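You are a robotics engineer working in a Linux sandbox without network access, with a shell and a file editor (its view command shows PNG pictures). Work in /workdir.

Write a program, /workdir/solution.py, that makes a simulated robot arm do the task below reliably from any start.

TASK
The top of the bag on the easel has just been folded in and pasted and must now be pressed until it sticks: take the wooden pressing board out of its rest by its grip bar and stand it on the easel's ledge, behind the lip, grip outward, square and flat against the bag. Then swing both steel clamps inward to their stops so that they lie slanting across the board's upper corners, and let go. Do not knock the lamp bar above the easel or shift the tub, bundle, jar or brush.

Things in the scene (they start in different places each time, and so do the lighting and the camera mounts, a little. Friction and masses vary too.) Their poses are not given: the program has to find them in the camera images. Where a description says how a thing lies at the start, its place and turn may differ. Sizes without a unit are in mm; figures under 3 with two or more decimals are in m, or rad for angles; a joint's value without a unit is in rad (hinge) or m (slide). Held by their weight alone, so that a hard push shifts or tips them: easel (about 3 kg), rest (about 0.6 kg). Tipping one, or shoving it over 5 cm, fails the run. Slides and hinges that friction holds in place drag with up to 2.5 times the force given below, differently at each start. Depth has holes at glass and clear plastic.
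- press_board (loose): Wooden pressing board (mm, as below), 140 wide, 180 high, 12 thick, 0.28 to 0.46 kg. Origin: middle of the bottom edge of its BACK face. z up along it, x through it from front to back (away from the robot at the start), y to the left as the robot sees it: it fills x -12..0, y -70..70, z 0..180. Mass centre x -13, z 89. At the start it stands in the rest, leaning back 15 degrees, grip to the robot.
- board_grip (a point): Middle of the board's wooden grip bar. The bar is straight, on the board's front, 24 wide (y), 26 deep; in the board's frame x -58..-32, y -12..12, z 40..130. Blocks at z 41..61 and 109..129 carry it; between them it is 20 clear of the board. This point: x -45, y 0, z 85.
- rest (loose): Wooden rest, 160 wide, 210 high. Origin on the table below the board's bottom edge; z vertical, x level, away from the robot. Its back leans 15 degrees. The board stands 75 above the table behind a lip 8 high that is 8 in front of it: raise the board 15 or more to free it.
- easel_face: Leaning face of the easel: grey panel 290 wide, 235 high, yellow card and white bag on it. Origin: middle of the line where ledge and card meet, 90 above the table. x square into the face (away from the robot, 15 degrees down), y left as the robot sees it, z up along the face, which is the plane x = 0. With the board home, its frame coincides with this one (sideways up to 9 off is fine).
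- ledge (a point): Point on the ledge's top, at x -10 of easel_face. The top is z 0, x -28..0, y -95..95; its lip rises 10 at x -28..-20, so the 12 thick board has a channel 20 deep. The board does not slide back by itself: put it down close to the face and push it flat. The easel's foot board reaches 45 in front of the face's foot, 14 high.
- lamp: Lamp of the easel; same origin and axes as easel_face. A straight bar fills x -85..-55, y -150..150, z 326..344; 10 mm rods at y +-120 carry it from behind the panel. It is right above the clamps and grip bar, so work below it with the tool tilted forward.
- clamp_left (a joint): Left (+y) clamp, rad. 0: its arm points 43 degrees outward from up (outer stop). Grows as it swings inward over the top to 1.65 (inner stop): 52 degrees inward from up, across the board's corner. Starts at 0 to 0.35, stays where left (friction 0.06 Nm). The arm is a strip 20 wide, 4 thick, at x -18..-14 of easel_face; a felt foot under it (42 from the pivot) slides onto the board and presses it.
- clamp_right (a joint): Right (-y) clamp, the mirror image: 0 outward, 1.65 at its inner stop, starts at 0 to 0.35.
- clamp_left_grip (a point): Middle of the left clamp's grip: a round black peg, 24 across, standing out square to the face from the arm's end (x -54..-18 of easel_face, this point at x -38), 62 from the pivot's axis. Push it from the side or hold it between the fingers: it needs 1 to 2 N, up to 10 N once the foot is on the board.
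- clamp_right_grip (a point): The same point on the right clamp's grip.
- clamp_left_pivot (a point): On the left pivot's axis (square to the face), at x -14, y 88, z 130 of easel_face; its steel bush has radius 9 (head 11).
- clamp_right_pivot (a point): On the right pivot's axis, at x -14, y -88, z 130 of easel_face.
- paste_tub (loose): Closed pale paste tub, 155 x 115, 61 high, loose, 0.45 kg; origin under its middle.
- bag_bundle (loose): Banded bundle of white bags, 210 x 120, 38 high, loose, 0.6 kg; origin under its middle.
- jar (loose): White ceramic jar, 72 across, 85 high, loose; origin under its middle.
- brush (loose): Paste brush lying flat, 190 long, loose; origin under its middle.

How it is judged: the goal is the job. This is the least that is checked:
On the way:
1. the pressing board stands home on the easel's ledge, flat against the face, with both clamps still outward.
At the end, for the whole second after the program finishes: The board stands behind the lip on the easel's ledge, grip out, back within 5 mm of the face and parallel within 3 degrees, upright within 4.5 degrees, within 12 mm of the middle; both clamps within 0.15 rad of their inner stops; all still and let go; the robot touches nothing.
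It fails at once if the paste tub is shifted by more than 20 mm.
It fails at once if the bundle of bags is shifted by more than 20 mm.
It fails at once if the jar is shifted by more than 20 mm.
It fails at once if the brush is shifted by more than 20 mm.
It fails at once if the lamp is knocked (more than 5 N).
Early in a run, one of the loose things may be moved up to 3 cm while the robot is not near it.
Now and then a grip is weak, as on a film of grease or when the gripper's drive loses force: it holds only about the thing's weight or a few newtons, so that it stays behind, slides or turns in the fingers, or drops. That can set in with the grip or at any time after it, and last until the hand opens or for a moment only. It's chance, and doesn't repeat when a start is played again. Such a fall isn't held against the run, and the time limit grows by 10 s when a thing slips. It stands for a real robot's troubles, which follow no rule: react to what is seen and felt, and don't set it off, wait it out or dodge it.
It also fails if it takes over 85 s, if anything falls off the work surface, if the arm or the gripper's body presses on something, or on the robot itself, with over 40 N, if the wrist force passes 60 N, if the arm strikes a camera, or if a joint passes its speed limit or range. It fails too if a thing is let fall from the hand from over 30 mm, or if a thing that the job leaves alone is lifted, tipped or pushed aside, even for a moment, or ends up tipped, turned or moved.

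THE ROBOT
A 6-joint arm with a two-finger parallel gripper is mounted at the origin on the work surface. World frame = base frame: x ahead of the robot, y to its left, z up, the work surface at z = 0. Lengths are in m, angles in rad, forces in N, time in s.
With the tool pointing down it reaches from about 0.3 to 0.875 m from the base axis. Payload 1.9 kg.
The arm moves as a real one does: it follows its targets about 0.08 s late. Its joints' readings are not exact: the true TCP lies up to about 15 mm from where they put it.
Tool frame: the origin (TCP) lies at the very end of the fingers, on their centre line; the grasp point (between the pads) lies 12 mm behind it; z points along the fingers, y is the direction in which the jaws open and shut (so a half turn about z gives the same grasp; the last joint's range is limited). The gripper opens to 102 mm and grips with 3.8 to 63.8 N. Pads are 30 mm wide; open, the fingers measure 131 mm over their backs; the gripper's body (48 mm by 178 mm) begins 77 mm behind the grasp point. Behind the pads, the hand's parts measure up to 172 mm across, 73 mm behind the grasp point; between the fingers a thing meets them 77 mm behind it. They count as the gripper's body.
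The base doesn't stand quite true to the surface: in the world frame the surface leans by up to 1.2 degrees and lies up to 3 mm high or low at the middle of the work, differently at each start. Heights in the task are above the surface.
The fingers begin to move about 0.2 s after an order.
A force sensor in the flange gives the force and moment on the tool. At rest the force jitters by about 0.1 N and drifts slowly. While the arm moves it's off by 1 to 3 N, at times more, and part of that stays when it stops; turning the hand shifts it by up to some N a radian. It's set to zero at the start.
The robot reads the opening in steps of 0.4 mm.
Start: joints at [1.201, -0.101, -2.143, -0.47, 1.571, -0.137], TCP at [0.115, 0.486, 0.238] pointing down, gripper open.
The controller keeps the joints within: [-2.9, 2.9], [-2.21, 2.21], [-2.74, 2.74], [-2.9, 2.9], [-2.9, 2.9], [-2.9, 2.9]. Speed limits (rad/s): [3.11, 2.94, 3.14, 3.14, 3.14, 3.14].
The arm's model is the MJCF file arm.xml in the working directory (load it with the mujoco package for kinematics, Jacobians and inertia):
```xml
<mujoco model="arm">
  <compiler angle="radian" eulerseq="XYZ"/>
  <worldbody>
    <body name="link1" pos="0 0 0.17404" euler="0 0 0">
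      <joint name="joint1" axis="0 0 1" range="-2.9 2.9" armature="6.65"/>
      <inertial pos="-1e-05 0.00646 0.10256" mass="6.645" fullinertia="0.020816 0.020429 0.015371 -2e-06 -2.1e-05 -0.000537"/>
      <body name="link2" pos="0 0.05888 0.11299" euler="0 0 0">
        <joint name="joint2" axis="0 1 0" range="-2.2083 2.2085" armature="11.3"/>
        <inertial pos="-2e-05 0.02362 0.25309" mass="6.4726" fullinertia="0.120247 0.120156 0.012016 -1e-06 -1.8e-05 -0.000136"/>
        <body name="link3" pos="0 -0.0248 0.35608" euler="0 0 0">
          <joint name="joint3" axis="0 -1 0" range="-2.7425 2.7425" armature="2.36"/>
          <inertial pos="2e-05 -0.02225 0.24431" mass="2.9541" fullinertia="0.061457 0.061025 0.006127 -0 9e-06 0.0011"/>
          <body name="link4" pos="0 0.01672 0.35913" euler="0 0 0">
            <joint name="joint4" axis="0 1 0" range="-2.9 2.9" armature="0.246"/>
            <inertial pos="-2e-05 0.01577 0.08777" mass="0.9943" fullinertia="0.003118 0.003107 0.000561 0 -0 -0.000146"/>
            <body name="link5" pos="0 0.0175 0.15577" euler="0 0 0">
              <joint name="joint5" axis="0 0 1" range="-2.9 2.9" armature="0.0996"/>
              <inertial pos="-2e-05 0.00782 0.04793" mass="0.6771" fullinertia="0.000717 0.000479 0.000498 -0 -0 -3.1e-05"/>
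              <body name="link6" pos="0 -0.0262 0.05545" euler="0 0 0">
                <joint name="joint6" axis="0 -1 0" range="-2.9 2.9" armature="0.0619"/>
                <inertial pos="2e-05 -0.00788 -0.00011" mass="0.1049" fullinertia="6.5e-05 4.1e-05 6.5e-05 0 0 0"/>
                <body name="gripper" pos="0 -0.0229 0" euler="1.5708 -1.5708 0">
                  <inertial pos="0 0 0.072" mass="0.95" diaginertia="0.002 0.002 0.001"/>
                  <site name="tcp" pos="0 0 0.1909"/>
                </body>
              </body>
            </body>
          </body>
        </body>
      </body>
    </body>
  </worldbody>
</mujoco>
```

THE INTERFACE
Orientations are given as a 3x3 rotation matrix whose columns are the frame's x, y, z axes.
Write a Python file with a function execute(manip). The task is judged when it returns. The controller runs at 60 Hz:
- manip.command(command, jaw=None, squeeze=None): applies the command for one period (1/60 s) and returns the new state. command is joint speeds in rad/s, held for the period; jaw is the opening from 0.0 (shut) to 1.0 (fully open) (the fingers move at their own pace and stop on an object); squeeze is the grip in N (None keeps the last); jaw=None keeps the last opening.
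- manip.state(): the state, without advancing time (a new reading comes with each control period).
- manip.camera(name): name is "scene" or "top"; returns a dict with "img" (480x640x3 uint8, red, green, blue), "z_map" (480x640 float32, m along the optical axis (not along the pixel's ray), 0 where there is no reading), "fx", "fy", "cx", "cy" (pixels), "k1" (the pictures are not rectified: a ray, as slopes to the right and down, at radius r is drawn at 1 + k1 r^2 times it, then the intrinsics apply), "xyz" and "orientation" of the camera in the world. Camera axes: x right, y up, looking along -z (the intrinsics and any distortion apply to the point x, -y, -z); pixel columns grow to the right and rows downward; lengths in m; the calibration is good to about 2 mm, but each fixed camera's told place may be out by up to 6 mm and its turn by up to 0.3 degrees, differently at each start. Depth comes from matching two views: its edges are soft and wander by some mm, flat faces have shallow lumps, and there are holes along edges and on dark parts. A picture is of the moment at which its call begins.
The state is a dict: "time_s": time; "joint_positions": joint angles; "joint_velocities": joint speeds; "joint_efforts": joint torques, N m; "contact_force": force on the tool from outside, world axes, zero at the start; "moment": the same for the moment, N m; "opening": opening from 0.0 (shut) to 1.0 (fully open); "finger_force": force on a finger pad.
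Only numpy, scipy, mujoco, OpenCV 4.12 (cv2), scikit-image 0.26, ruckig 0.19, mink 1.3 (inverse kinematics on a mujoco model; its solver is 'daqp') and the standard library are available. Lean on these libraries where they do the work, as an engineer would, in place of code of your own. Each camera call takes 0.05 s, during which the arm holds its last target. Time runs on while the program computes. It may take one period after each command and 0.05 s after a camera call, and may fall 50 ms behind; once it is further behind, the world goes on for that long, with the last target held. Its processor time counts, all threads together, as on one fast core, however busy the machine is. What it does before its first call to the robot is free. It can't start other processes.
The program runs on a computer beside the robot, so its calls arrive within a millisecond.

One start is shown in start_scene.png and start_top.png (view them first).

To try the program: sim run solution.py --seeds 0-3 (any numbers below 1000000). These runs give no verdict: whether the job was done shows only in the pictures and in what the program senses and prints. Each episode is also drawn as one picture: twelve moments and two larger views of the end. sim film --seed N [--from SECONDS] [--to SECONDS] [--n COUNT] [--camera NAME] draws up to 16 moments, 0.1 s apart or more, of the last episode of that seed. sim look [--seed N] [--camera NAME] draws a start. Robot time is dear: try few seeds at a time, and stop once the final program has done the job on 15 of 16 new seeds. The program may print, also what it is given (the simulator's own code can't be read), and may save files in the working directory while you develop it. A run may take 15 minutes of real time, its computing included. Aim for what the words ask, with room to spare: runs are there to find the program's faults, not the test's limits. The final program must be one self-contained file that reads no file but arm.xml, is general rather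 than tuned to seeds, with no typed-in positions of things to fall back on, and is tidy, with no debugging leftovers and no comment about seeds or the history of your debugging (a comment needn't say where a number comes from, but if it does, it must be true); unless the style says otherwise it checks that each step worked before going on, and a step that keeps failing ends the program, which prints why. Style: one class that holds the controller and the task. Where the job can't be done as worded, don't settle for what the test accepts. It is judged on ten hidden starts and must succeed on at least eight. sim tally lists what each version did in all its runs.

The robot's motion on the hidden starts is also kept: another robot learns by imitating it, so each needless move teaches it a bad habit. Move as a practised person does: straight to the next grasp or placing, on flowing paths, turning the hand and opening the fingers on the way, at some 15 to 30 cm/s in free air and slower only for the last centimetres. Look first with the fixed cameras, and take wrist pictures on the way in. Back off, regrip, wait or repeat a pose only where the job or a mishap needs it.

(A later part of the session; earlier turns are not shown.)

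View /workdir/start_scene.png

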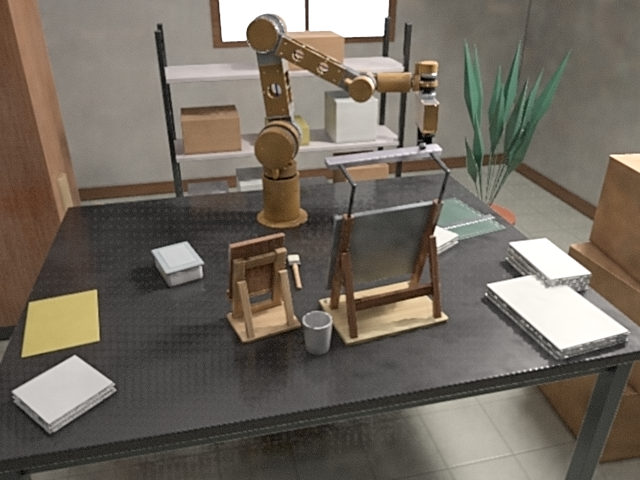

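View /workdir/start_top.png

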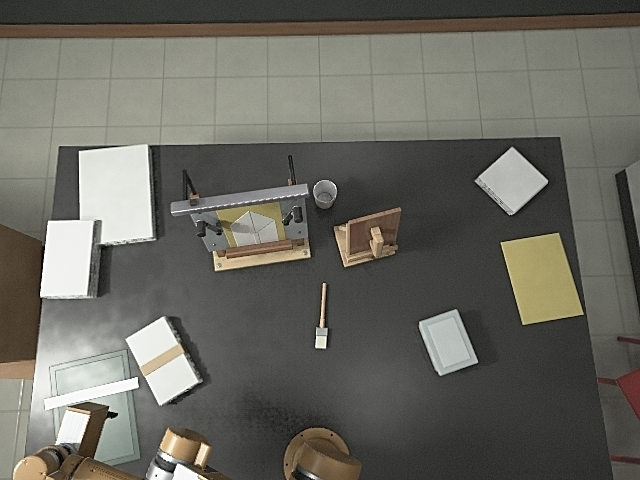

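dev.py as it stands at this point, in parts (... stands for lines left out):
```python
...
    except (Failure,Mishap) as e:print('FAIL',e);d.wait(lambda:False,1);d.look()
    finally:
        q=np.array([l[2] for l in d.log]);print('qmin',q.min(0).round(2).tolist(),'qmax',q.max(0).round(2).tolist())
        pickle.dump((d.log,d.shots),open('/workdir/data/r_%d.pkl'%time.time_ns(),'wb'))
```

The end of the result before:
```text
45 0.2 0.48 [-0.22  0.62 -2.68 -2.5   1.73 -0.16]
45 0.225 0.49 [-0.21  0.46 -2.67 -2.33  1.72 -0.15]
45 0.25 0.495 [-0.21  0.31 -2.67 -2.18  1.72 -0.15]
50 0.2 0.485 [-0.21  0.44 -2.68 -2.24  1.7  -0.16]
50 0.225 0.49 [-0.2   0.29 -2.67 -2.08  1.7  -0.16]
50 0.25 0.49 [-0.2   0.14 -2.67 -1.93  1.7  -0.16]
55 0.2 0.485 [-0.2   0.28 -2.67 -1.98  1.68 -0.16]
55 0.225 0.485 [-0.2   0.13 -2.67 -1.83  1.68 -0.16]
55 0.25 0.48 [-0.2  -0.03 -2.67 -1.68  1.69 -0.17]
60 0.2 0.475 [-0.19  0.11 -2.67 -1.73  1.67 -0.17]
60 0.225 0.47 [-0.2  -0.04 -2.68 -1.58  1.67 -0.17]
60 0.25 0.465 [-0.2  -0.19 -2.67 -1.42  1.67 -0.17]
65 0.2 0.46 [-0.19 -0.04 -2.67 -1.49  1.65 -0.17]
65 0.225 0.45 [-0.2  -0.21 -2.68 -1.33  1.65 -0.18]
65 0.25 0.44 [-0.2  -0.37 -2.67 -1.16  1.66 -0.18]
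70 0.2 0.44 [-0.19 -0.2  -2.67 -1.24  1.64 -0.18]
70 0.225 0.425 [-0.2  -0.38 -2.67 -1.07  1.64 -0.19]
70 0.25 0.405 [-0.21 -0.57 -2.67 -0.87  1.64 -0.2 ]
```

```bash
cd /workdir; cp solution.py v1.py; cat > solution.py <<'E'
"""Stand the pressing board on the easel and swing both clamps across it.

Things are found by fitting box models to the top camera's depths and colour edges, and all
poses are kept in the frame of those pictures. The gripper's body is found the same way, which
tells how far off the arm's own readings are. Contacts are finished by touch.
"""
import itertools

import cv2
import mink
import mujoco
import numpy as np
import ruckig
from numpy.linalg import inv, norm
from scipy.interpolate import BSpline
from scipy.spatial.transform import Rotation

MM = 1e-3
DEG = np.pi / 180
DT = 1 / 60
LAG = 0.08               # of the arm behind its targets
JAW_RANGE = 102 * MM
FREE_SPEED = 0.28
NEAREST = 0.43           # of the tilted tool to the base axis, before the elbow folds shut
LEAN = 15 * DEG
GRIP_TILT = 55 * DEG     # of the tool from square to the board
LEAST_TILT = 38 * DEG    # with a flatter grip the arm cannot bring the board to the ledge
CLAMP_OUT = 43 * DEG     # of a clamp's arm from upright, at its outer stop
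CLAMP_STOP = 1.65
CELL = 10 * MM           # of the height map, which is MAP_CELLS square about the base
MAP_CELLS = 200

# Ways in which a fit may move a model: rows of (shift, turn) in the model's own frame.
ANY = np.eye(6)
SHIFT = ANY[:3]
PINCHED = ANY[[0, 1, 2, 4, 5]]
STANDING = np.vstack([SHIFT, [0, 0, 0, -np.sin(LEAN), 0, np.cos(LEAN)]])
SLIDING = np.vstack([[np.cos(LEAN), 0, np.sin(LEAN), 0, 0, 0], ANY[1], STANDING[3]])


def frame(xyz=(0, 0, 0), turn=(0, 0, 0)):
    """4x4 pose from a place in mm and a rotation vector."""
    T = np.eye(4)
    T[:3, :3] = Rotation.from_rotvec(np.array(turn, float)).as_matrix()
    T[:3, 3] = np.array(xyz) * MM
    return T


def tool(xyz, tilt):
    """Tool pose at a place in mm: jaws along y, pointing along x and tilted down from there."""
    return frame(xyz, (0, np.pi / 2 + tilt, 0)) @ frame(turn=(0, 0, np.pi))


def grip_pose(tilt):
    """The tool in the board's frame, with the grip bar's middle between the pads."""
    return tool((-45, 0, 85), tilt) @ frame((0, 0, 12))


def backed(pose, mm):
    return pose @ frame((0, 0, -mm))


def raised(pose, mm):
    return frame((0, 0, mm)) @ pose


def bearing(pose):
    return np.arctan2(pose[1, 3], pose[0, 3])


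def apply(T, points):
    return np.asarray(points) @ T[:3, :3].T + T[:3, 3]


def rotvec(T):
    return Rotation.from_matrix(T[:3, :3]).as_rotvec()


def lattice(*ticks_mm):
    return np.array(list(itertools.product(*ticks_mm))) * MM


def curve_through(poses):
    """A smooth curve from the first pose to the last that rounds off those between.

    Returns its length, in which a radian of turn counts as 0.2 m, and the pose at a distance along it.
    """
    control = np.array([np.r_[T[:3, 3], rotvec(T @ inv(poses[0]))] for T in poses])
    degree = min(2, len(poses) - 1)
    knots = np.r_[[0] * degree, np.linspace(0, 1, len(poses) - degree + 1), [1] * degree]
    spline = BSpline(knots, control, degree)
    u = np.linspace(0, 1, 300)
    strides = norm(np.diff(spline(u), axis=0).reshape(-1, 2, 3), axis=2) * [1, 0.2]
    distance = np.r_[0, np.cumsum(strides.max(1))]

    def pose_at(s):
        point = spline(np.interp(s, distance, u))
        pose = frame(point[:3] / MM, point[3:])
        pose[:3, :3] = pose[:3, :3] @ poses[0][:3, :3]
        return pose
    return distance[-1], pose_at


def box_model(boxes, step):
    """Face samples (point, normal) and edge samples (point, direction) of boxes given in mm."""
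    bounds = np.array(boxes, float).reshape(-1, 3, 2) * MM
    faces, edges = [], []
    for box in bounds:
        inset = np.minimum(8 * MM, (box[:, 1] - box[:, 0]) / 2)
        ticks = [np.linspace(lo + d, hi - d, 1 + int((hi - lo - 2 * d) / (step * MM)))
                 for (lo, hi), d in zip(box, inset)]
        for a, axis in enumerate(np.eye(3)):
            b, c = (a + 1) % 3, (a + 2) % 3
            if min(inset[b], inset[c]) >= 8 * MM:
                for side, u, v in itertools.product((0, 1), ticks[b], ticks[c]):
                    faces.append([np.roll([box[a, side], u, v], a), (2 * side - 1) * axis])
            for t, u, v in itertools.product(ticks[a], box[b], box[c]):
                edges.append([np.roll([t, u, v], a), axis])
    return dict(bounds=bounds, faces=np.array(faces), edges=np.array(edges))


LAMP_BAR = (-85, -55, -150, 150, 326, 344)
LAMP = box_model([LAMP_BAR], 50)
# Panel, card, ledge, lip and lamp.
EASEL = box_model([(0.5, 10, -145, 145, 0, 235), (0, 0.5, -80, 80, 0, 200), (-28, 0, -95, 95, -12, 0),
                   (-28, -20, -95, 95, 0, 10), LAMP_BAR], 10)
# Plate, grip bar and its two blocks.
BOARD = box_model([(-12, 0, -70, 70, 0, 180), (-58, -32, -12, 12, 40, 130),
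                   (-32, -12, -11, 11, 41, 61), (-32, -12, -11, 11, 109, 129)], 7)
HAND = box_model([(-24, 24, -89, 89, -190, -89)], 7)

# Points that stand for a body when its room is checked.
FINGER_TIPS = lattice((-15, 15), (-45, 45), (0,))
BOARD_BACK = lattice((0,), np.linspace(-70, 70, 8), np.linspace(0, 180, 10))
HAND_HULL = np.vstack([lattice((-15, 15), (-45, 45), (0, -30, -60)),
                       lattice((-24, 0, 24), np.linspace(-89, 89, 9), np.linspace(-190, -85, 5))])
LINK_HULL = lattice((-40, 0, 40), (-40, 0, 40), (-45,))


class Failure(Exception):
    """The job cannot go on."""


class Mishap(Exception):
    """A step went wrong and can be tried again."""


class BoardPresser:
    def __init__(self, manip):
        self.manip = manip
        model = mujoco.MjModel.from_xml_path("arm.xml")
        self.arm = mink.Configuration(model)
        self.tcp_task = mink.FrameTask("tcp", "site", position_cost=1.0, orientation_cost=0.1)
        self.limits = [mink.ConfigurationLimit(model, min_distance_from_limits=0.03)]
        self.offset = np.zeros(3)    # the hand as seen, less the hand as the joints tell it
        self.jaw = self.squeeze = None
        self.shot = self.rays = self.depth = self.cloud = self.colour = None
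        self.table = self.easel = self.rest = self.board = None
        self.held = None             # the board in the tool's frame, while it is gripped
        self.scenery = np.full((MAP_CELLS, MAP_CELLS), 0.06, np.float32)    # unseen cells count as taken
        self.state = manip.state()
        self.target = np.array(self.state["joint_positions"])
        self.force = np.array(self.state["contact_force"])

    # ------------------------------------------------------------------ arm

    def hand_at(self, joints):
        self.arm.update(joints)
        T = self.arm.get_transform_frame_to_world("tcp", "site").as_matrix()
        T[:3, 3] += self.offset
        return T

    @property
    def hand(self):
        """Where the hand has been sent."""
        return self.hand_at(self.target)

    @property
    def hand_now(self):
        return self.hand_at(self.state["joint_positions"])

    def skeleton(self, joints):
        """Base, shoulder, elbow, the three wrist joints and the back of the last one's housing."""
        housing = apply(self.hand_at(joints), [0, 0, -0.26])
        return np.vstack([[0, 0, 0], self.arm.data.xpos[2:7] + self.offset, housing])

    def solve(self, pose, joints, steps=2):
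        self.arm.update(joints)
        self.tcp_task.set_target(mink.SE3.from_matrix(frame(-self.offset / MM) @ pose))
        for _ in range(steps):
            change = mink.solve_ik(self.arm, [self.tcp_task], 1.0, "daqp", damping=1e-6, limits=self.limits)
            self.arm.integrate_inplace(change / max(1, np.abs(change).max() / 0.4), 1.0)
        return self.arm.q

    def tick(self, pose=None):
        """One control period, towards a hand pose or holding still."""
        speeds = np.zeros(6) if pose is None else (self.solve(pose, self.target) - self.target) / DT
        speeds /= max(1, np.abs(speeds).max() / 2.2)
        self.target = self.target + speeds * DT
        self.state = self.manip.command(speeds, self.jaw, self.squeeze)
        self.force += 0.4 * (self.state["contact_force"] - self.force)

    def wait(self, seconds, done=lambda: False):
        for _ in range(round(seconds / DT)):
            self.tick()
            if done():
                return True
        return False

    @property
    def gap(self):
        return self.state["opening"] * JAW_RANGE

    @property
    def gripping(self):
        return 18 * MM < self.gap < 32 * MM

    def set_jaw(self, gap_mm, squeeze=None):
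        self.jaw, self.squeeze = gap_mm * MM / JAW_RANGE, squeeze

    def let_go(self):
        self.set_jaw(60)
        self.held = None
        if not self.wait(1.5, lambda: self.gap > 34 * MM):
            raise Failure("the fingers do not open")

    def guard(self, force=9.0, twist=0.5):
        """A test for glide: has the hand run into something, or is the board getting away?

        The sensor's reading wanders as the hand turns, so it is compared with its recent level.
        """
        def reading():
            moment = self.state["moment"] @ self.hand_now[:3, :3]
            return np.r_[self.force, moment[0], moment[2]]
        level, begun, grip = reading(), self.state["time_s"], self.state["finger_force"]

        def stop():
            now = reading()
            if self.state["time_s"] - begun < 0.4:
                level[3:] = now[3:]    # the side load of the last contact is still letting up
            change = now - level
            level[:] += change * DT / 0.5
            slipping = self.held is not None and (not self.gripping or self.state["finger_force"] < 0.6 * grip)
            return norm(change[:3]) > force or norm(change[3:]) > twist or slipping
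        return stop

    def glide(self, poses, speed=FREE_SPEED, end_speed=0.0, stop=None, on_way=None):
        """Move along a smooth curve to the last pose. Brakes and returns False once stop() is true."""
        length, pose_at = curve_through([self.hand, *poses])
        timing, now, then = ruckig.Ruckig(1, DT), ruckig.InputParameter(1), ruckig.OutputParameter(1)
        now.target_position, now.target_velocity = [length], [end_speed]
        now.max_velocity, now.max_acceleration, now.max_jerk = [speed], [0.7], [5.0]
        whole, result = True, ruckig.Result.Working
        while result == ruckig.Result.Working:
            result = timing.update(now, then)
            then.pass_to_input(now)
            self.tick(pose_at(then.new_position[0]))
            if on_way:
                on_way()
            if whole and stop and stop():
                whole = False
                now.control_interface = ruckig.ControlInterface.Velocity
                now.target_velocity, now.max_acceleration, now.max_jerk = [0.0], [2.0], [40.0]
        return whole

    def travel(self, poses, speed=FREE_SPEED, end_speed=0.0):
        if not self.glide(poses, speed, end_speed, self.guard()):
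            raise Mishap("the hand met something or the grip gave way")

    def touch(self, direction, force, reach_mm, speed=0.02):
        """Creep on until the push has grown by force. Returns False if nothing is met within reach."""
        pose, before = self.hand, self.force.copy()
        for _ in range(round(reach_mm * MM / speed / DT)):
            pose[:3, 3] += direction * speed * DT
            self.tick(pose)
            if (before - self.force) @ direction > force:
                pose[:3, 3] -= direction * speed * LAG
                self.tick(pose)
                return True
        return False

    # --------------------------------------------------------------- vision

    def look(self):
        """Take a top picture, with the joints' readings of the same moment."""
        self.state = self.manip.state()
        shot = self.shot = self.manip.camera("top")
        if self.rays is None:
            row, col = np.mgrid[:480, :640].astype(np.float32)
            x, y = (col - shot["cx"]) / shot["fx"], (row - shot["cy"]) / shot["fy"]
            swell = 1
            for _ in range(3):
                swell = 1 + shot["k1"] * (x * x + y * y) / swell ** 2
            self.rays = (np.dstack([x / swell, -y / swell, -np.ones_like(x)])
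                         @ shot["orientation"].T).astype(np.float32)
        self.depth = np.where(shot["z_map"] > 0, shot["z_map"], np.nan)
        self.cloud = self.rays * self.depth[..., None] + shot["xyz"].astype(np.float32)
        self.colour = cv2.sqrt(shot["img"].astype(np.float32))

    def heights(self):
        normal = self.table[:3, 2]
        return self.cloud @ normal.astype(np.float32) - float(self.table[:3, 3] @ normal)

    def project(self, points):
        """Pixel coordinates and depths of points."""
        shot = self.shot
        local = (points - shot["xyz"]) @ shot["orientation"]
        slope = local[..., :2] * [1, -1] / -local[..., 2:]
        slope = slope * (1 + shot["k1"] * (slope ** 2).sum(-1, keepdims=True))
        return slope * [shot["fx"], shot["fy"]] + [shot["cx"], shot["cy"]], -local[..., 2]

    def probe(self, points):
        """For points: the surface point seen in their pixel, and how much nearer that is."""
        pixel, depth = self.project(points)
        col, row = np.clip(np.rint(pixel).astype(int), 0, [639, 479]).T
        return self.cloud[row, col], depth - self.depth[row, col]

    def shaded(self, points, model, T, margin):
        """Which points lie behind a model, grown by a margin, as the camera sees them."""
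        points = apply(inv(T), points).T
        ray = apply(inv(T), self.shot["xyz"])[:, None] - points
        a = (model["bounds"][:, :, :1] - margin - points) / ray
        b = (model["bounds"][:, :, 1:] + margin - points) / ray
        enter, leave = np.minimum(a, b).max(1), np.maximum(a, b).min(1)
        return ((leave > enter) & (leave > 0)).any(0)

    def in_sight(self, model, part, T, covers=()):
        """The model's samples that neither it nor the covers, pairs of model and pose, hide."""
        points = apply(T, model[part][:, 0])
        hidden = self.shaded(points, model, T, -0.1 * MM)
        for cover in covers:
            hidden |= self.shaded(points, *cover, 6 * MM)
        return model[part][~hidden]

    def board_covers(self):
        return [(HAND, self.hand_now), (LAMP, self.easel)]

    def face_terms(self, faces, T, reach):
        """Points, normals, distances to the measured surface and weights, for a model's faces."""
        seen, nearer = self.probe(apply(T, faces[:, 0]))
        ok = np.abs(nearer) < 3 * reach + 8 * MM
        points, normals = faces[ok, 0], faces[ok, 1]
        gap = ((apply(inv(T), seen[ok]) - points) * normals).sum(1)
        return points, normals, gap, 0.1 / (1 + (gap / (reach + 2 * MM)) ** 2)

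    def edge_terms(self, edges, T, reach):
        """The same for a model's edges and the nearest strong colour edge across each."""
        points = edges[:, 0]
        sight = points - apply(inv(T), self.shot["xyz"])
        across = np.cross(edges[:, 1], sight / norm(sight, axis=1, keepdims=True))
        sine = norm(across, axis=1)
        across /= sine[:, None]
        pixel = self.project(apply(T, points))[0]
        per_metre = (self.project(apply(T, points + across * MM))[0] - pixel) / MM
        steps = np.linspace(-1, 1, 25) * (reach + 3 * MM)
        strips = (pixel[:, None] + per_metre[:, None] * steps[:, None]).astype(np.float32)
        colours = cv2.remap(self.colour, strips, None, cv2.INTER_CUBIC)
        contrast = norm(np.diff(colours, axis=1), axis=2) * MM / (steps[1] - steps[0])
        steps = (steps[1:] + steps[:-1]) / 2
        best = (contrast * np.exp(-0.5 * (steps / (reach + MM)) ** 2)).argmax(1)
        peak = contrast ** 2 * (np.abs(steps - steps[best, None]) < 2.2 * MM)
        gap = peak @ steps / (peak.sum(1) + 1e-9)
        hidden = self.probe(apply(T, points))[1] > 3 * reach + 15 * MM
        strength = np.minimum(contrast[np.arange(len(best)), best], 1) ** 2
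        return points, across, gap, strength * sine * ~hidden / (1 + (2 * gap / reach) ** 2)

    def fit(self, model, T, free, covers=(), reaches_mm=(10, 7, 5, 4, 3, 3)):
        """Pull a model onto the picture.

        Returns its pose, the share of its faces that the depths confirm, and how well its edges show.
        """
        faces, edges = (self.in_sight(model, part, T, covers) for part in ("faces", "edges"))
        if min(len(faces), len(edges)) < 20:
            return T, 0.0, 0.0
        for reach in np.array(reaches_mm) * MM:
            terms = zip(self.face_terms(faces, T, reach), self.edge_terms(edges, T, reach))
            points, normals, gap, weight = map(np.concatenate, terms)
            A = np.hstack([normals, np.cross(points, normals)]) @ free.T
            step = np.linalg.solve(A.T * weight @ A + 1e-4 * np.eye(len(free)), A.T * weight @ gap) @ free
            T = T @ frame(step[:3] / MM, step[3:])
        share = np.mean(np.abs(self.probe(apply(T, faces[:, 0]))[1]) < 10 * MM)
        return T, share, weight[-len(edges):].mean()

    def best_fit(self, model, starts, free, covers=(), least=0.5):
        """The pose that fits best from any of the starts, or None if none fits."""
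        fits = [self.fit(model, T, free, covers) for T in starts]
        good = [(share + outline, T) for T, share, outline in fits if share > least]
        return max(good, key=lambda pair: pair[0])[1] if good else None

    def find_table(self):
        points = self.cloud[::5, ::5].reshape(-1, 3).astype(float)
        points = points[(norm(points[:, :2] - [0.5, 0], axis=1) < 0.45) & (np.abs(points[:, 2]) < 0.03)]
        A = np.c_[points[:, :2], np.ones(len(points))]
        keep = np.ones(len(points), bool)
        for band in np.array([12, 7, 5, 4]) * MM:
            plane = np.linalg.lstsq(A[keep], points[keep, 2], rcond=None)[0]
            keep = np.abs(points[:, 2] - A @ plane) < band
        return frame((0, 0, plane[2] / MM), (plane[1], -plane[0], 0))

    def blobs(self, mask, least):
        """The seen points of each connected patch of at least so many pixels."""
        _, labels, stats, _ = cv2.connectedComponentsWithStats((mask & (self.depth > 0)).astype(np.uint8))
        return [self.cloud[labels == k] for k in np.flatnonzero(stats[1:, cv2.CC_STAT_AREA] >= least) + 1]

    def find_by_top(self, model, band, length, origin_mm, covers):
        """Find a leaning thing by its top: a bar of known length within a band of height."""
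        height, starts = self.heights(), []
        for points in self.blobs((height > band[0]) & (height < band[1]), 120):
            xy = apply(inv(self.table), points)[:, :2]
            axes = np.linalg.eigh(np.cov(xy.T))[1].T
            lo, hi = np.percentile(xy @ axes.T, [1, 99], axis=0)
            if hi[0] - lo[0] < 0.06 and abs(hi[1] - lo[1] - length) < 0.025:
                centre = (lo + hi) / 2 @ axes
                away = axes[0] * np.sign(axes[0] @ centre)
                below = self.table @ frame((*centre / MM, 0), (0, 0, np.arctan2(away[1], away[0])))
                starts.append(below @ frame(origin_mm, (0, LEAN, 0)))
        return self.best_fit(model, starts, STANDING, covers, 0.45)

    def find_easel(self, covers=()):
        return self.find_by_top(EASEL, (0.42, 0.46), 0.295, (-20, 0, 88), covers)

    def find_standing_board(self, covers=()):
        return self.find_by_top(BOARD, (0.225, 0.27), 0.135, (-36, 0, 74), covers)

    def update_easel(self, board):
        easel = self.find_easel([(HAND, self.hand_now), (BOARD, board)])
        if easel is not None:
            self.easel = easel

    def update_hand(self, reaches_mm=(6, 4, 3, 3)):
        told = self.hand_now
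        seen, share, _ = self.fit(HAND, told, SHIFT, (), reaches_mm)
        if share > 0.45:
            self.offset = self.offset + (seen - told)[:3, 3]
        return share > 0.45

    def update_held(self, turns=(0,), slides_mm=(0,)):
        """Find the board in the fingers, trying it turned about the pads and slid along its bar."""
        hand, pads = self.hand_now, frame((0, 0, -12))
        starts = [hand @ pads @ frame(turn=(0, -turn * DEG, 0)) @ inv(pads) @ self.held @ frame((0, 0, -slide))
                  for turn in turns for slide in slides_mm]
        board = self.best_fit(BOARD, starts, PINCHED, self.board_covers(), 0.6)
        if board is not None:
            self.held = inv(hand) @ board
        return board is not None

    def find_fallen_board(self):
        """Find the board, grip side up, as a flat patch of red-brown wood of the right size."""
        hue, saturation, _ = cv2.split(cv2.cvtColor(cv2.blur(self.shot["img"], (3, 3)), cv2.COLOR_RGB2HSV))
        random, starts = np.random.default_rng(0), []
        for points in self.blobs((hue < 14) & (saturation > 45) & (self.heights() > 0), 500):
            trios = points[random.integers(len(points), size=(100, 3))]
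            normals = np.cross(trios[:, 1] - trios[:, 0], trios[:, 2] - trios[:, 0])
            normals /= norm(normals, axis=1, keepdims=True) + 1e-12
            on_plane = np.abs(points @ normals.T - (trios[:, 0] * normals).sum(1)) < 6 * MM
            flat = points[on_plane[:, on_plane.sum(0).argmax()]]
            middle, axes = flat.mean(0), np.linalg.eigh(np.cov(flat.T))[1].T
            x = axes[0] * np.sign(axes[0] @ (middle - self.shot["xyz"]))
            centre, size, angle = cv2.minAreaRect(((flat - middle) @ axes[1:].T / MM).astype(np.float32))
            if min(size) < 70 or max(size) > 260:
                continue
            for quarter in range(4):
                z = np.array([np.cos((angle + 90 * quarter) * DEG), np.sin((angle + 90 * quarter) * DEG)]) @ axes[1:]
                T = frame(middle / MM + centre @ axes[1:])
                T[:3, :3] = np.column_stack([x, np.cross(z, x), z])
                spare = (180 - size[quarter % 2]) / 2
                for shift in ((0,) if abs(spare) < 8 else (-spare, spare)):
                    starts.append(T @ frame((12, 0, shift - 90)))
        board = self.best_fit(BOARD, starts, ANY, self.board_covers())
        if board is None:
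            return None
        # The plate looks the same either way up, but the bar lies 5 mm nearer to its foot.
        ends = np.stack([lattice((-58,), range(-8, 9, 2), (40, 130)), np.tile([0, 1, 0], (18, 1))], axis=1)

        def bar_match(T):
            return self.edge_terms(ends, T, 3 * MM)[3].mean()
        both = [self.fit(BOARD, T, ANY, self.board_covers(), (4, 3, 3))[0]
                for T in (board, board @ frame((0, 0, 180), (np.pi, 0, 0)))]
        return max(both, key=bar_match)

    def clamp_angle(self, side):
        """A clamp's angle, from the points that stand out from the face along its peg's circle."""
        col, row = self.project(apply(self.easel, [-0.038, 0.088 * side, 0.17]))[0].astype(int)
        patch = self.cloud[max(0, row - 35):row + 35, max(0, col - 45):col + 45]
        points = apply(inv(self.easel), patch.reshape(-1, 3)) / MM
        inward, up = 88 - side * points[:, 1], points[:, 2] - 130
        angles = np.arctan2(inward, up) + CLAMP_OUT
        on_peg = ((np.abs(points[:, 0] + 42) < 13) & (np.abs(np.hypot(inward, up) - 64) < 16)
                  & (angles > -0.35) & (angles < CLAMP_STOP + 0.35))
        if on_peg.sum() < 10:
            return None
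        angle = np.median(angles[on_peg])
        for _ in range(3):
            near = on_peg & (np.abs(angles - angle) < 0.35)
            if near.any():
                # The camera sees the peg's upper side, so its axis lies lower than the points.
                angle = np.arctan2(inward[near].mean(), up[near].mean() - 7) + CLAMP_OUT
        return angle

    # ------------------------------------------------------------ free room

    def cells(self, points):
        """Height map indices of points, and their heights above the table."""
        points = apply(inv(self.table), points)
        index = np.clip((points[:, :2] / CELL + MAP_CELLS / 2).astype(int), 0, MAP_CELLS - 1)
        return tuple(index.T), points[:, 2]

    def map_scenery(self, board):
        """Enter all that the picture shows, but for the arm and the board, in the height map."""
        ignored = np.zeros((480, 640), np.uint8)
        pixels, depths = self.project(self.skeleton(self.state["joint_positions"]))
        for k, radius in enumerate((0.11, 0.1, 0.09, 0.07, 0.07, 0.07)):
            width = int(2 * radius * self.shot["fx"] / depths[k:k + 2].min())
            cv2.line(ignored, *np.rint(pixels[k:k + 2]).astype(int).tolist(), 1, width)
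        for body in (apply(self.hand_now, HAND_HULL), apply(board, BOARD["edges"][:, 0])):
            hull = cv2.convexHull(np.rint(self.project(body)[0]).astype(np.int32))
            cv2.fillConvexPoly(ignored, hull, 1)
            cv2.polylines(ignored, [hull], True, 1, 11)
        height = cv2.medianBlur(np.nan_to_num(self.heights()).astype(np.float32), 3)
        seen = (ignored == 0) & (height > -0.03) & (self.depth > 0)
        seen[::2] = seen[:, ::2] = False
        index, _ = self.cells(self.cloud[seen])
        self.scenery[index] = 0
        np.maximum.at(self.scenery, index, height[seen])

    def above_scenery(self, points, margin=5 * MM):
        (i, j), height = self.cells(points)
        return np.all(height > cv2.dilate(self.scenery, np.ones((3, 3)))[i, j] + margin)

    def trace(self, poses, joints, held=None):
        """The joints at the end of a glide, or None if the arm cannot make it or something is in the way."""
        if joints is None:
            return None
        length, pose_at = curve_through([self.hand_at(joints), *poses])
        for s in np.linspace(0, length, 2 + int(length / 0.03))[1:]:
            pose = pose_at(s)
            joints = self.solve(pose, joints, 3)
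            miss = inv(pose) @ self.hand_at(joints)
            reached = norm(miss[:3, 3]) < 3 * MM and norm(rotvec(miss)) < 2 * DEG
            if not (reached and abs(joints[3]) < 2.5 and 0.4 < joints[4] < 2.7):
                return None
            wrist = self.skeleton(joints)[3:]
            wrist = np.vstack([wrist, (wrist[:-1] + wrist[1:]) / 2])
            points = [apply(pose, HAND_HULL), (wrist[:, None] + LINK_HULL).reshape(-1, 3)]
            if held is not None:
                points.append(apply(pose @ held, BOARD_BACK))
            if not self.above_scenery(np.vstack(points)):
                return None
        return joints

    def route(self, start, goal, outline):
        """Poses between two: on the straight line, but with the outline (points in the tool's frame)
        drawn back from the easel and the rest, and not too near the base."""
        count = int(norm((goal - start)[:3, 3]) / 0.1)
        way = []
        for share in np.arange(1, count + 1) / (count + 1):
            via = frame(turn=share * rotvec(goal @ inv(start))) @ start
            via[:3, 3] = (1 - share) * start[:3, 3] + share * goal[:3, 3]
            way.append(self.drawn_back(via, outline))
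        return way

    def drawn_back(self, pose, outline):
        """The easel's clearance allows for its having been moved since it was last seen."""
        pose = pose.copy()
        for thing, half_width, clearance in ((self.easel, 0.21, 0.05), (self.rest, 0.11, 0.025)):
            level = thing @ frame(turn=(0, -LEAN, 0))
            x, y, _ = apply(inv(level) @ pose, outline).T
            if y.min() < half_width and y.max() > -half_width:
                pose[:3, 3] -= level[:3, 0] * max(0, x.max() + clearance)
        pose[:2, 3] *= max(1, NEAREST / norm(pose[:2, 3]))
        return pose

    # ---------------------------------------------------------------- board

    def survey(self):
        for _ in range(3):
            self.look()
            self.table = self.find_table()
            self.easel, self.board = self.find_easel(), self.find_standing_board()
            if self.easel is not None and self.board is not None:
                self.rest = self.board
                self.map_scenery(self.board)
                return
        raise Failure("the easel or the board is not to be seen")

    def hand_for(self, board):
        return board @ inv(self.held)

    def is_standing(self, board):
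        """Is it up in the rest or on the easel, leaning about as they do?"""
        return self.cells(board[None, :3, 3])[1][0] > 0.055 and any(
            norm(rotvec(inv(thing) @ board)) < 20 * DEG for thing in (self.rest, self.easel))

    def is_home(self, board):
        if board is None:
            return False
        off = inv(self.easel) @ board
        return np.all(np.abs(off[:3, 3]) < np.array([4, 9, 10]) * MM) and norm(rotvec(off)) < 3 * DEG

    def close_on(self, grip):
        """Go in along the tool's axis and take hold of the grip bar."""
        self.travel([backed(self.board @ grip, 40), self.board @ grip], 0.15)
        self.set_jaw(0, 60)
        if not (self.wait(0.8, lambda: self.state["finger_force"] > 40) and self.gripping):
            raise Mishap("the fingers did not close firmly on the grip bar")
        self.held = inv(self.hand_now) @ self.board

    def take_standing_board(self):
        """Grip the board and raise it clear of the lip. Returns the way on, away from its stand."""
        grip = grip_pose(GRIP_TILT)
        before = backed(self.board @ grip, 105)
        self.travel(self.route(self.hand, before, FINGER_TIPS) + [before])
        self.look()
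        if not self.update_hand((20, 15, 10, 7, 5, 4, 3)):
            raise Mishap("the hand is not where it was sent")
        board = self.find_standing_board(self.board_covers())
        if board is None:
            board = self.best_fit(BOARD, [self.board], ANY, self.board_covers())
        if board is None:
            raise Mishap("the board is no longer where it was")
        if norm((board - self.rest)[:3, 3]) < 0.06:
            self.rest = board
        self.board = board
        self.close_on(grip)

        self.glide([self.hand_for(board @ frame((-2, 0, 28)))], 0.15, stop=self.guard())
        self.look()
        gripped = self.held
        found = self.gripping and self.update_held(slides_mm=(0, 26))
        slip = inv(gripped) @ self.held
        if not found or abs(slip[2, 3]) > 12 * MM or norm(rotvec(slip)) > 5 * DEG:
            if found and self.is_standing(self.hand_now @ self.held):
                self.set_down(board, -board[:3, 2])
            raise Mishap("the board did not come up with the hand")
        self.held = gripped
        self.update_easel(self.hand_now @ self.held)
        return [self.hand_for(board @ frame((-50, 0, 30)))]

    def set_down(self, board, down):
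        """Lower the held board to a pose in which it is borne, and open the fingers."""
        self.glide([self.hand_for(frame(-6 * down) @ board)], 0.1, 0.02, self.guard())
        self.touch(down, 2.5, 18)
        self.let_go()
        self.board = board

    def carry_board(self, way):
        """Bring the board before the ledge, and see there just how it and the easel stand."""
        start = way[-1] if way else self.hand
        side = np.clip(apply(inv(self.easel), start[:3, 3])[1] / MM, -25, 25)
        outline = apply(self.held, BOARD_BACK)
        last_via = self.drawn_back(self.hand_for(self.easel @ frame((-85, side, 24))), outline)
        self.travel([*way, *self.route(start, last_via, outline), last_via,
                     self.hand_for(self.easel @ frame((-66, 0, 24)))], 0.25)
        self.look()
        self.update_hand()
        gripped = self.held
        if not self.update_held() or norm(rotvec(inv(gripped) @ self.held)) > 4 * DEG:
            raise Mishap("the board has turned in the fingers")
        self.update_easel(self.hand_now @ self.held)

    def seat_board(self):
        """Put the board down close to the face, foot first, and push it flat with an easy grip."""
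        def foot_at(x, z):
            return self.hand_for(self.easel @ frame((x, 0, z), (0, -1 * DEG, 0)))
        inward, _, up = self.easel[:3, :3].T
        self.travel([foot_at(-30, 24), foot_at(-3, 24), foot_at(-3, 12), foot_at(-3, 5)], 0.12, 0.02)
        self.touch(-up, 3, 16)
        self.set_jaw(0, 15)
        self.touch(inward, 5, 20, 0.01)
        self.look()
        if not self.is_home(self.best_fit(BOARD, [self.easel], STANDING, self.board_covers())):
            raise Mishap("the board is not flat on the ledge")
        self.let_go()

    # ------------------------------------------------------------- recovery

    def way_over(self, start, goal, height_mm):
        """Up from one pose, across at a height, and down onto another."""
        ends = [raised(T, max(0, height_mm - T[2, 3] / MM)) for T in (start, goal)]
        middle = frame(turn=rotvec(goal @ inv(start)) / 2) @ start
        middle[:3, 3] = (ends[0] + ends[1])[:3, 3] / 2
        middle[:2, 3] *= np.mean([norm(T[:2, 3]) for T in ends]) / norm(middle[:2, 3])
        return [ends[0], middle, ends[1], goal]

    def plan_reach(self, board, grip, joints):
        """A clear way to just before a grip on a lying board, and the joints at the grip."""
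        pose = board @ grip
        if self.above_scenery(apply(pose, HAND_HULL)):
            for height in (150, 250):
                way = self.way_over(self.hand_at(joints), backed(pose, 60), height)
                end = self.trace([pose], self.trace(way, joints))
                if end is not None:
                    return way, end
        return None

    def plan_fetch(self, board, joints):
        """A grip on a lying board that suits the easel, the way to it and the way to bring the board upright."""
        for grip in (grip_pose(GRIP_TILT), grip_pose(45 * DEG)):
            reach = self.plan_reach(board, grip, joints)
            if reach is None:
                continue
            up = raised(board @ grip, 50)
            lifted = self.trace([up], reach[1])
            for share, height in itertools.product((0.5, 0, 1), (150, 200)):
                turn = (1 - share) * bearing(up) + share * bearing(self.easel)
                upright = frame(turn=(0, 0, turn)) @ frame((480, 0, height), (0, LEAN, 0)) @ grip
                upright = self.drawn_back(upright, apply(inv(grip), BOARD_BACK))
                way = [raised(up, height - 20), upright]
                if self.trace(way, lifted, inv(grip)) is not None:
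                    return grip, reach[0], [up, *way]
        return None

    def lay_down(self):
        """Lay the held board on a free part of the table, turned so that it can be gripped anew."""
        def lying(turn, radius, heading):
            middle = frame(turn=(0, 0, turn)) @ frame((radius, 0, 0), (0, 0, heading))
            return self.table @ middle @ frame((-85, 0, 0), (0, np.pi / 2, 0))

        def effort(spot):
            hand = self.hand_for(spot)
            return norm((hand - start)[:3, 3]) + 0.1 * norm(rotvec(hand @ inv(start)))
        start = self.hand
        spots = [lying(*place) for place in itertools.product(
            np.arange(-1.2, 1.21, 0.08), range(380, 580, 30), np.array([0, 45, -45, 80, -80, 115, -115]) * DEG)]
        spots = [spot for spot in spots if self.above_scenery(apply(spot, BOARD_BACK), -8 * MM)
                 and self.above_scenery(apply(spot @ grip_pose(45 * DEG), HAND_HULL))]
        for spot in sorted(spots, key=effort)[:60]:
            hover = raised(self.hand_for(spot), 25)
            for height in (130, 190):
                way = self.way_over(start, hover, height)
                joints = self.trace(way, self.target, self.held)
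                if joints is not None and self.plan_fetch(spot, self.trace([backed(hover, 35)], joints)):
                    self.travel(way, 0.2)
                    self.set_down(spot, -self.table[:3, 2])
                    self.travel([backed(self.hand, 60)], 0.2)
                    return
        raise Failure("there is no room to lay the board down for a new grip")

    def take_fallen_board(self):
        """Pick the board up from where it lies. Returns the way on, which brings it upright."""
        plan = self.plan_fetch(self.board, self.target)
        if plan is None:
            self.move_fallen_board()
            plan = self.plan_fetch(self.board, self.target)
        if plan is None:
            raise Mishap("the board does not lie as it was put down")
        grip, way_in, way_out = plan
        self.travel(way_in)
        self.close_on(grip)
        self.travel(way_out, 0.2)
        return []

    def move_fallen_board(self):
        """Take the board with any grip that has room, and lay it down where a better one has."""
        for tilt, half_turn in itertools.product((0, -15, 15, -30, 30, -45), (0, np.pi)):
            grip = grip_pose(tilt * DEG) @ frame(turn=(0, 0, half_turn))
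            reach = self.plan_reach(self.board, grip, self.target)
            if reach is not None:
                self.travel(reach[0])
                self.close_on(grip)
                self.travel([frame(-15 * self.easel[:3, 0] + [0, 0, 35]) @ self.hand], 0.12)
                self.lay_down()
                return
        raise Failure("the board lies where the hand cannot get at its grip bar")

    def regroup(self):
        """After a mishap, find out where the board is, and get ready to go on from there."""
        self.wait(0.5)
        if self.held is not None and self.gripping:
            self.set_jaw(0, 60)
            clear = self.drawn_back(raised(self.hand, 20), apply(self.held, BOARD_BACK))
            self.glide([raised(self.hand, 25), clear], 0.1, stop=self.guard())
            self.wait(0.3)
        if self.held is not None and self.gripping:
            self.look()
            self.update_hand()
            if not self.update_held(range(-15, 106, 15), (0, 20)):
                raise Mishap("the board cannot be made out in the fingers")
            board = self.hand_now @ self.held
            self.update_easel(board)
            if np.arctan2(-self.held[2, 2], self.held[2, 0]) < LEAST_TILT:
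                self.map_scenery(board)
                self.lay_down()
            return
        self.let_go()
        aside = frame(turn=(0, 0, bearing(self.hand))) @ tool((300, 0, 350), np.pi / 2)
        self.glide([backed(self.hand, 70), aside], stop=self.guard())
        for find in (self.find_standing_board, self.find_fallen_board) * 2:
            self.look()
            board = find()
            if board is not None:
                self.board = board
                self.update_easel(board)
                self.map_scenery(board)
                return
        raise Failure("the board has fallen out of sight or onto its grip bar")

    # --------------------------------------------------------------- clamps

    @staticmethod
    def peg(side, angle):
        """In the easel's frame: the foot of a clamp's peg, z along its arm. side is +1 for the left one."""
        return frame((0, 88 * side, 130), (side * (angle - CLAMP_OUT), 0, 0)) @ frame((0, 0, 62))

    def pusher(self, side, angle, out=0.0, behind=0):
        """The shut fingers with their back at the peg's outer side; out 1 draws them clear in front of it."""
        roll = 0.5 * side * (angle - CLAMP_OUT)
        at_peg = self.easel @ frame(self.peg(side, angle)[:3, 3] / MM, (roll, 0, 0))
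        return at_peg @ tool((-33 - 50 * out, side * (21 + behind), 12 * out - 5), (32 + 13 * out) * DEG)

    def go_and_inspect(self, way):
        """Move on, shutting the fingers once they are clear. Returns both clamps' angles as seen from there."""
        def shut_fingers():
            if apply(inv(self.easel), self.hand[:3, 3])[0] < -0.072:
                self.set_jaw(0, 30)
        self.glide(way, stop=self.guard(twist=0.8), on_way=shut_fingers)
        for _ in range(3):
            self.look()
            self.update_hand()
            self.easel = self.fit(EASEL, self.easel, SLIDING, [(HAND, self.hand_now), (BOARD, self.easel)])[0]
            home = self.is_home(self.best_fit(BOARD, [self.easel], STANDING, self.board_covers(), 0.4))
            angles = {side: self.clamp_angle(side) for side in (1, -1)}
            if home and None not in angles.values():
                return angles
        if home:
            raise Failure("a clamp is not to be seen")
        raise Mishap("the board does not stand home on the ledge")

    def swing_clamp(self, side, angle):
        """Push a clamp round from an angle until its stop is felt. Returns the way out again."""
        end = CLAMP_STOP - 0.04
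        arc = [self.pusher(side, a) for a in np.linspace(min(angle + 0.1, end - 0.1), end, 9)]
        if self.glide([self.pusher(side, angle, 0, 12), *arc], 0.14, 0.02, self.guard(16, 3)):
            self.touch(-side * (self.easel @ self.peg(side, CLAMP_STOP))[:3, 1], 4, 14)
        else:
            _, y, z = apply(inv(self.easel), self.hand_now[:3, 3]) / MM
            end = np.arctan2(88 - side * y, z - 130) + CLAMP_OUT + 0.3
        return [self.pusher(side, end, out, 10) for out in (0.05, 0.75, 1.1)]

    def close_clamps(self, way, angles):
        def is_open(side):
            return angles[side] < CLAMP_STOP - 0.1
        for side in (1, -1) * 3:
            if is_open(side):
                start = max(0, angles[side] - 0.1)
                if way:
                    angles = self.go_and_inspect(way + [self.pusher(side, start, 1, 12)])
                way = self.swing_clamp(side, start)
                angles[side] = CLAMP_STOP
                if not is_open(-side):
                    angles = self.go_and_inspect(way)
                    way = [self.hand]
        if is_open(1) or is_open(-1):
            raise Failure("a clamp does not go to its inner stop")

    # ------------------------------------------------------------------ job

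    def place_board(self):
        """Get the board home. Ends before the left clamp and returns both clamps' angles."""
        trouble = None
        for _ in range(7):
            try:
                if trouble:
                    self.regroup()
                way = []
                if self.held is None:
                    way = self.take_standing_board() if self.is_standing(self.board) else self.take_fallen_board()
                self.carry_board(way)
                self.seat_board()
                return self.go_and_inspect([backed(self.hand, 65), backed(self.hand, 100), self.pusher(1, 0, 1, 12)])
            except Mishap as mishap:
                trouble = mishap
                print(f"Trying again: {mishap}.")
        raise Failure(f"the board could not be put on the easel: {trouble}")

    def run(self):
        self.survey()
        self.set_jaw(60)
        angles = self.place_board()
        self.close_clamps([], {side: min(angle, 0.1) for side, angle in angles.items()})


def execute(manip):
    try:
        BoardPresser(manip).run()
        print("Done: the board is home and both clamps are at their stops.")
    except (Failure, Mishap) as why:
        print(f"Stopped: {why}.")
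E
cat > dev.py <<'E'
import sys,pickle,time,importlib;sys.path.insert(0,'/workdir')
import solution as S
from solution import *
np.set_printoptions(suppress=True,linewidth=170,precision=1)
def show(T): return None if T is None else np.r_[T[:3,3]*1000,rotvec(T)/DEG].round(1)
class Dev(BoardPresser):
    def __init__(s,m):
        s.log=[];s.shots=[];s.tag='';s.weak=False;super().__init__(m)
    def p(s,*a):print('%.2f'%s.manip.state()['time_s'],*a)
    def tick(s,pose=None):
        super().tick(pose);s.log.append((s.tag,s.state,s.target,s.offset,np.zeros(3),s.easel))
    def look(s):
        super().look();s.shots.append((s.shot,s.state,[]))
    def best_fit(s,m,st,fr,cov=(),least=.5):
        r=super().best_fit(m,st,fr,cov,least);n='B' if m is BOARD else 'E'
        if r is not None:s.shots[-1][2].append((n,r))
        s.p(' fit',n,len(st),show(r),'from first',None if r is None else show(inv(st[0])@r))
        return r
    def update_hand(s,*a):
        r=super().update_hand(*a);s.shots[-1][2].append(('H',s.hand_now));s.p(' fit H',r,s.offset*1000);return r
    def go_and_inspect(s,w):
        r=super().go_and_inspect(w);s.p(' clamps',[round(float(x),2) for x in r.values()]);return r
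    def glide(s,*a,**k):
        s.tag='glide%d'%len(s.log);r=super().glide(*a,**k);s.p('glide',r,'gap %.1f'%(s.gap*1000),'ff %.1f'%s.state['finger_force']);s.tag='';return r
    def touch(s,*a,**k):
        s.tag='touch%d'%len(s.log);h=s.hand;r=super().touch(*a,**k);s.p('touch',r,'went %.1f'%(1000*norm((s.hand-h)[:3,3])),show(inv(s.easel)@s.hand_now@(s.held if s.held is not None else np.eye(4)))[:3],'ff %.1f'%s.state['finger_force']);s.tag='';return r
def execute(manip,cls=Dev):
    d=cls(manip)
    try:d.run();d.p('DONE')
    except (Failure,Mishap) as e:d.p('FAIL',e)
    finally:
        q=np.array([l[2] for l in d.log]);print('qmin',q.min(0).round(2).tolist(),'qmax',q.max(0).round(2).tolist())
        pickle.dump((d.log,d.shots),open('/workdir/data/r_%d.pkl'%time.time_ns(),'wb'))
E
./go.sh dev.py 5 0
```

```text
== 15
seed 5: ran (16.99 s, 0.07 s of it while the program computed)
  peaks (forces smoothed over 0.04 s; joint_speed as a share of its limit): {'wrist_N': 12.15, 'joint_speed': 0.7}
    0.05  fit E 1 [ 528.8 -172.9   84.2    1.7   15.1   -5.2] from first [-1.1 -2.   1.5  0.   0.  -0.1]
    0.05  fit B 1 [602.6 226.7  77.2   2.5  15.1 -11.4] from first [ 0.  -2.4  1.7  0.2  0.  -0.6]
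    2.40 glide True gap 59.8 ff 0.0
    2.45  fit B 1 [602.4 226.3  77.6   2.4  15.1 -10.7] from first [-1.5 -0.4  1.7  0.4 -0.  -1.3]
    3.55 glide True gap 59.8 ff 0.0
    4.50 glide True gap 23.7 ff 59.9
    4.55  fit B 2 [607.5 224.9 108.1   2.5  15.6 -11.9] from first [-1.8 -0.8 -1.2  0.   0.8 -1.2]
    4.55  fit E 1 [ 503.4 -161.7   84.     1.7   15.1   -5.2] from first [-0.6 -0.6  1.2 -0.  -0.   0. ]
    6.92 glide True gap 23.7 ff 59.9
    6.97  fit B 1 [ 444.  -158.8  116.9    1.9   15.7   -5. ] from first [ 0.8  0.4 -3.8  0.   0.3  0.3]
    6.97  fit E 1 [ 504.  -161.7   84.9    1.7   15.1   -5.2] from first [-1.  -0.   2.   0.  -0.  -0.1]
    7.88 glide True gap 23.7 ff 59.9
    8.45 touch True went 9.4 [-2.1 -0.3 -3.1] ff 59.9
    8.95 touch True went 4.0 [ 1.9 -1.2 -2.6] ff 15.0
    9.00  fit B 1 [ 502.6 -161.9   80.4    1.6   15.1   -4.5] from first [-0.1 -0.4 -4.7 -0.2 -0.   0.6]
    10.72 glide True gap 0.4 ff 0.0
    10.77  fit B 1 [ 504.  -161.8   83.6    1.7   15.1   -5.3] from first [ 0.  -0.5 -1.4  0.  -0.  -0.1]
    10.77  clamps [0.32, -0.01]
    12.60 glide True gap 0.4 ff 2.1
    12.85 touch True went 3.1 [-32.8  61.  174.9] ff 3.7
    13.38 glide False gap 0.4 ff 0.0
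    13.43  fit B 1 [ 502.1 -162.6   82.6    1.5   15.1   -3.4] from first [-2.1 -1.8 -3.  -0.5 -0.   2. ]
    13.43  clamps [1.63, 0.01]
    15.07 glide False gap 0.4 ff 3.7
    15.47 glide False gap 0.4 ff 1.2
    15.52  fit B 1 [ 499.9 -161.2   92.2    1.5   15.1   -3.8] from first [-4.2 -3.7  6.4  0.3 -0.  -1.2]
    15.57  fit B 1 [ 496.7 -160.9   80.8    1.5   15.1   -3.7] from first [-3.5 -4.2 -5.3  0.6  0.  -2.4]
    15.62  fit B 1 None from first None
    15.62 FAIL the board does not stand home on the ledge
    qmin [-0.92, -0.3, -2.7, -2.11, 1.27, -0.5] qmax [1.2, 0.43, -2.09, -0.47, 2.26, 0.53]
== 16
seed 0: ran (25.47 s, 0.17 s of it while the program computed)
  peaks (forces smoothed over 0.04 s; joint_speed as a share of its limit): {'wrist_N': 16.32, 'joint_speed': 0.68}
    0.05  fit E 1 [544.8 203.6  99.9   1.3  15.1  -4.8] from first [ 0.2  4.   0.5  0.1 -0.  -0.4]
    0.05  fit B 2 [ 561.  -115.5   79.5    1.1   15.1   -3.1] from first [-0.6  0.6 -2.2  0.3 -0.  -1. ]
    3.23 glide True gap 59.8 ff 0.0
    3.28  fit B 1 [ 561.4 -115.4   79.4    1.    15.1   -2.3] from first [-2.2  2.5 -2.7  0.3  0.  -1. ]
    4.42 glide True gap 59.8 ff 0.0
    5.37 glide True gap 23.7 ff 60.0
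    5.42  fit B 2 [ 564.5 -117.5  108.5    1.    16.1   -1.8] from first [-3.2 -1.1 -2.   0.   1.3  0.5]
    5.42  fit E 1 [547.2 187.1 100.2   1.3  15.1  -4.6] from first [-1.1  2.6  0.6  0.1  0.  -0.3]
    7.47 glide True gap 23.7 ff 60.0
    7.52  fit B 1 [484.9 192.2 139.1   1.1  16.7  -5.8] from first [-4.4  0.6 -1.1 -0.   1.3 -1.3]
    7.52  fit E 1 [547.1 186.5 101.1   1.3  15.1  -4.7] from first [-1.7  3.2  1.4  0.1  0.  -0.2]
    8.38 glide False gap 23.7 ff 60.0
    Trying again: the hand met something or the grip gave way.
    10.18 glide True gap 23.7 ff 60.0
    10.61  fit B 18 [453.8 193.1 132.4   1.2  14.   -4. ] from first [-24.3  -1.8  -6.5  -0.5  14.9   0.7]
    10.61  fit E 1 [548.4 186.6 100.4   1.3  15.1  -4.5] from first [-1.4  3.3  0.8  0.1 -0.  -0.3]
    11.28 glide True gap 23.7 ff 60.0
    11.32  fit B 1 [492.1 190.6 137.4   1.1  14.8  -5.1] from first [ 1.9  0.6 -0.1 -0.  -0.5 -0.5]
    11.32  fit E 1 [548.1 186.1 100.6   1.3  15.1  -4.4] from first [-1.6  1.9  0.9  0.1 -0.  -0.4]
    12.24 glide True gap 23.7 ff 60.0
    12.78 touch True went 8.7 [-2.   0.3 -2. ] ff 60.0
    13.29 touch True went 4.2 [ 1.9  1.3 -1.6] ff 15.0
    13.34  fit B 1 [547.6 187.5  98.7   1.4  15.1  -5.1] from first [-0.   1.4 -1.9  0.2  0.  -0.7]
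    15.06 glide True gap 0.4 ff 0.0
    15.11  fit B 1 [548.1 186.7  97.7   1.2  15.1  -4.1] from first [ 0.9  1.  -2.7 -0.  -0.   0. ]
    15.11  clamps [0.02, 0.13]
    16.94 glide True gap 0.4 ff 0.7
    17.26 touch True went 4.4 [-33.5  60.6 174.1] ff 4.1
    18.82 glide True gap 0.4 ff 0.0
    18.88  fit B 1 [548.  187.9  95.7   1.2  15.1  -4. ] from first [ 0.9  2.1 -4.8 -0.1 -0.   0.4]
    18.88  clamps [1.69, 0.13]
    20.71 glide True gap 0.4 ff 4.4
    20.96 touch True went 3.1 [-33.3 -61.9 175.1] ff 6.4
    21.34 glide False gap 0.4 ff 0.0
    21.39  fit B 1 [547.9 186.9  98.8   1.6  15.1  -6.6] from first [-1.4  1.  -2.2  0.6  0.  -2.4]
    21.39  clamps [1.67, 1.52]
    22.02 glide True gap 0.4 ff 0.0
    22.07  fit B 1 [546.3 187.6  97.8   1.7  15.1  -7.6] from first [-2.5  1.2 -3.5  0.9 -0.  -3.3]
    22.12  fit B 1 [546.1 186.8 102.6   1.6  15.1  -6.9] from first [-3.7  0.3  1.1  0.7 -0.  -2.5]
    22.12  clamps [1.71, 1.68]
    22.96 glide True gap 0.4 ff 2.4
    23.26 touch True went 4.1 [-33.  -61.3 174.5] ff 5.3
    24.02 glide True gap 0.4 ff 0.0
    24.07  fit B 1 [547.3 188.3  99.9   1.5  15.1  -6.3] from first [-1.8  1.6 -1.2  0.5  0.  -2. ]
    24.07  clamps [1.69, 1.7]
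    24.07 DONE
    qmin [-0.41, -0.46, -2.71, -2.07, 0.95, -0.4] qmax [1.2, 0.46, -1.98, -0.47, 1.95, 0.65]
```

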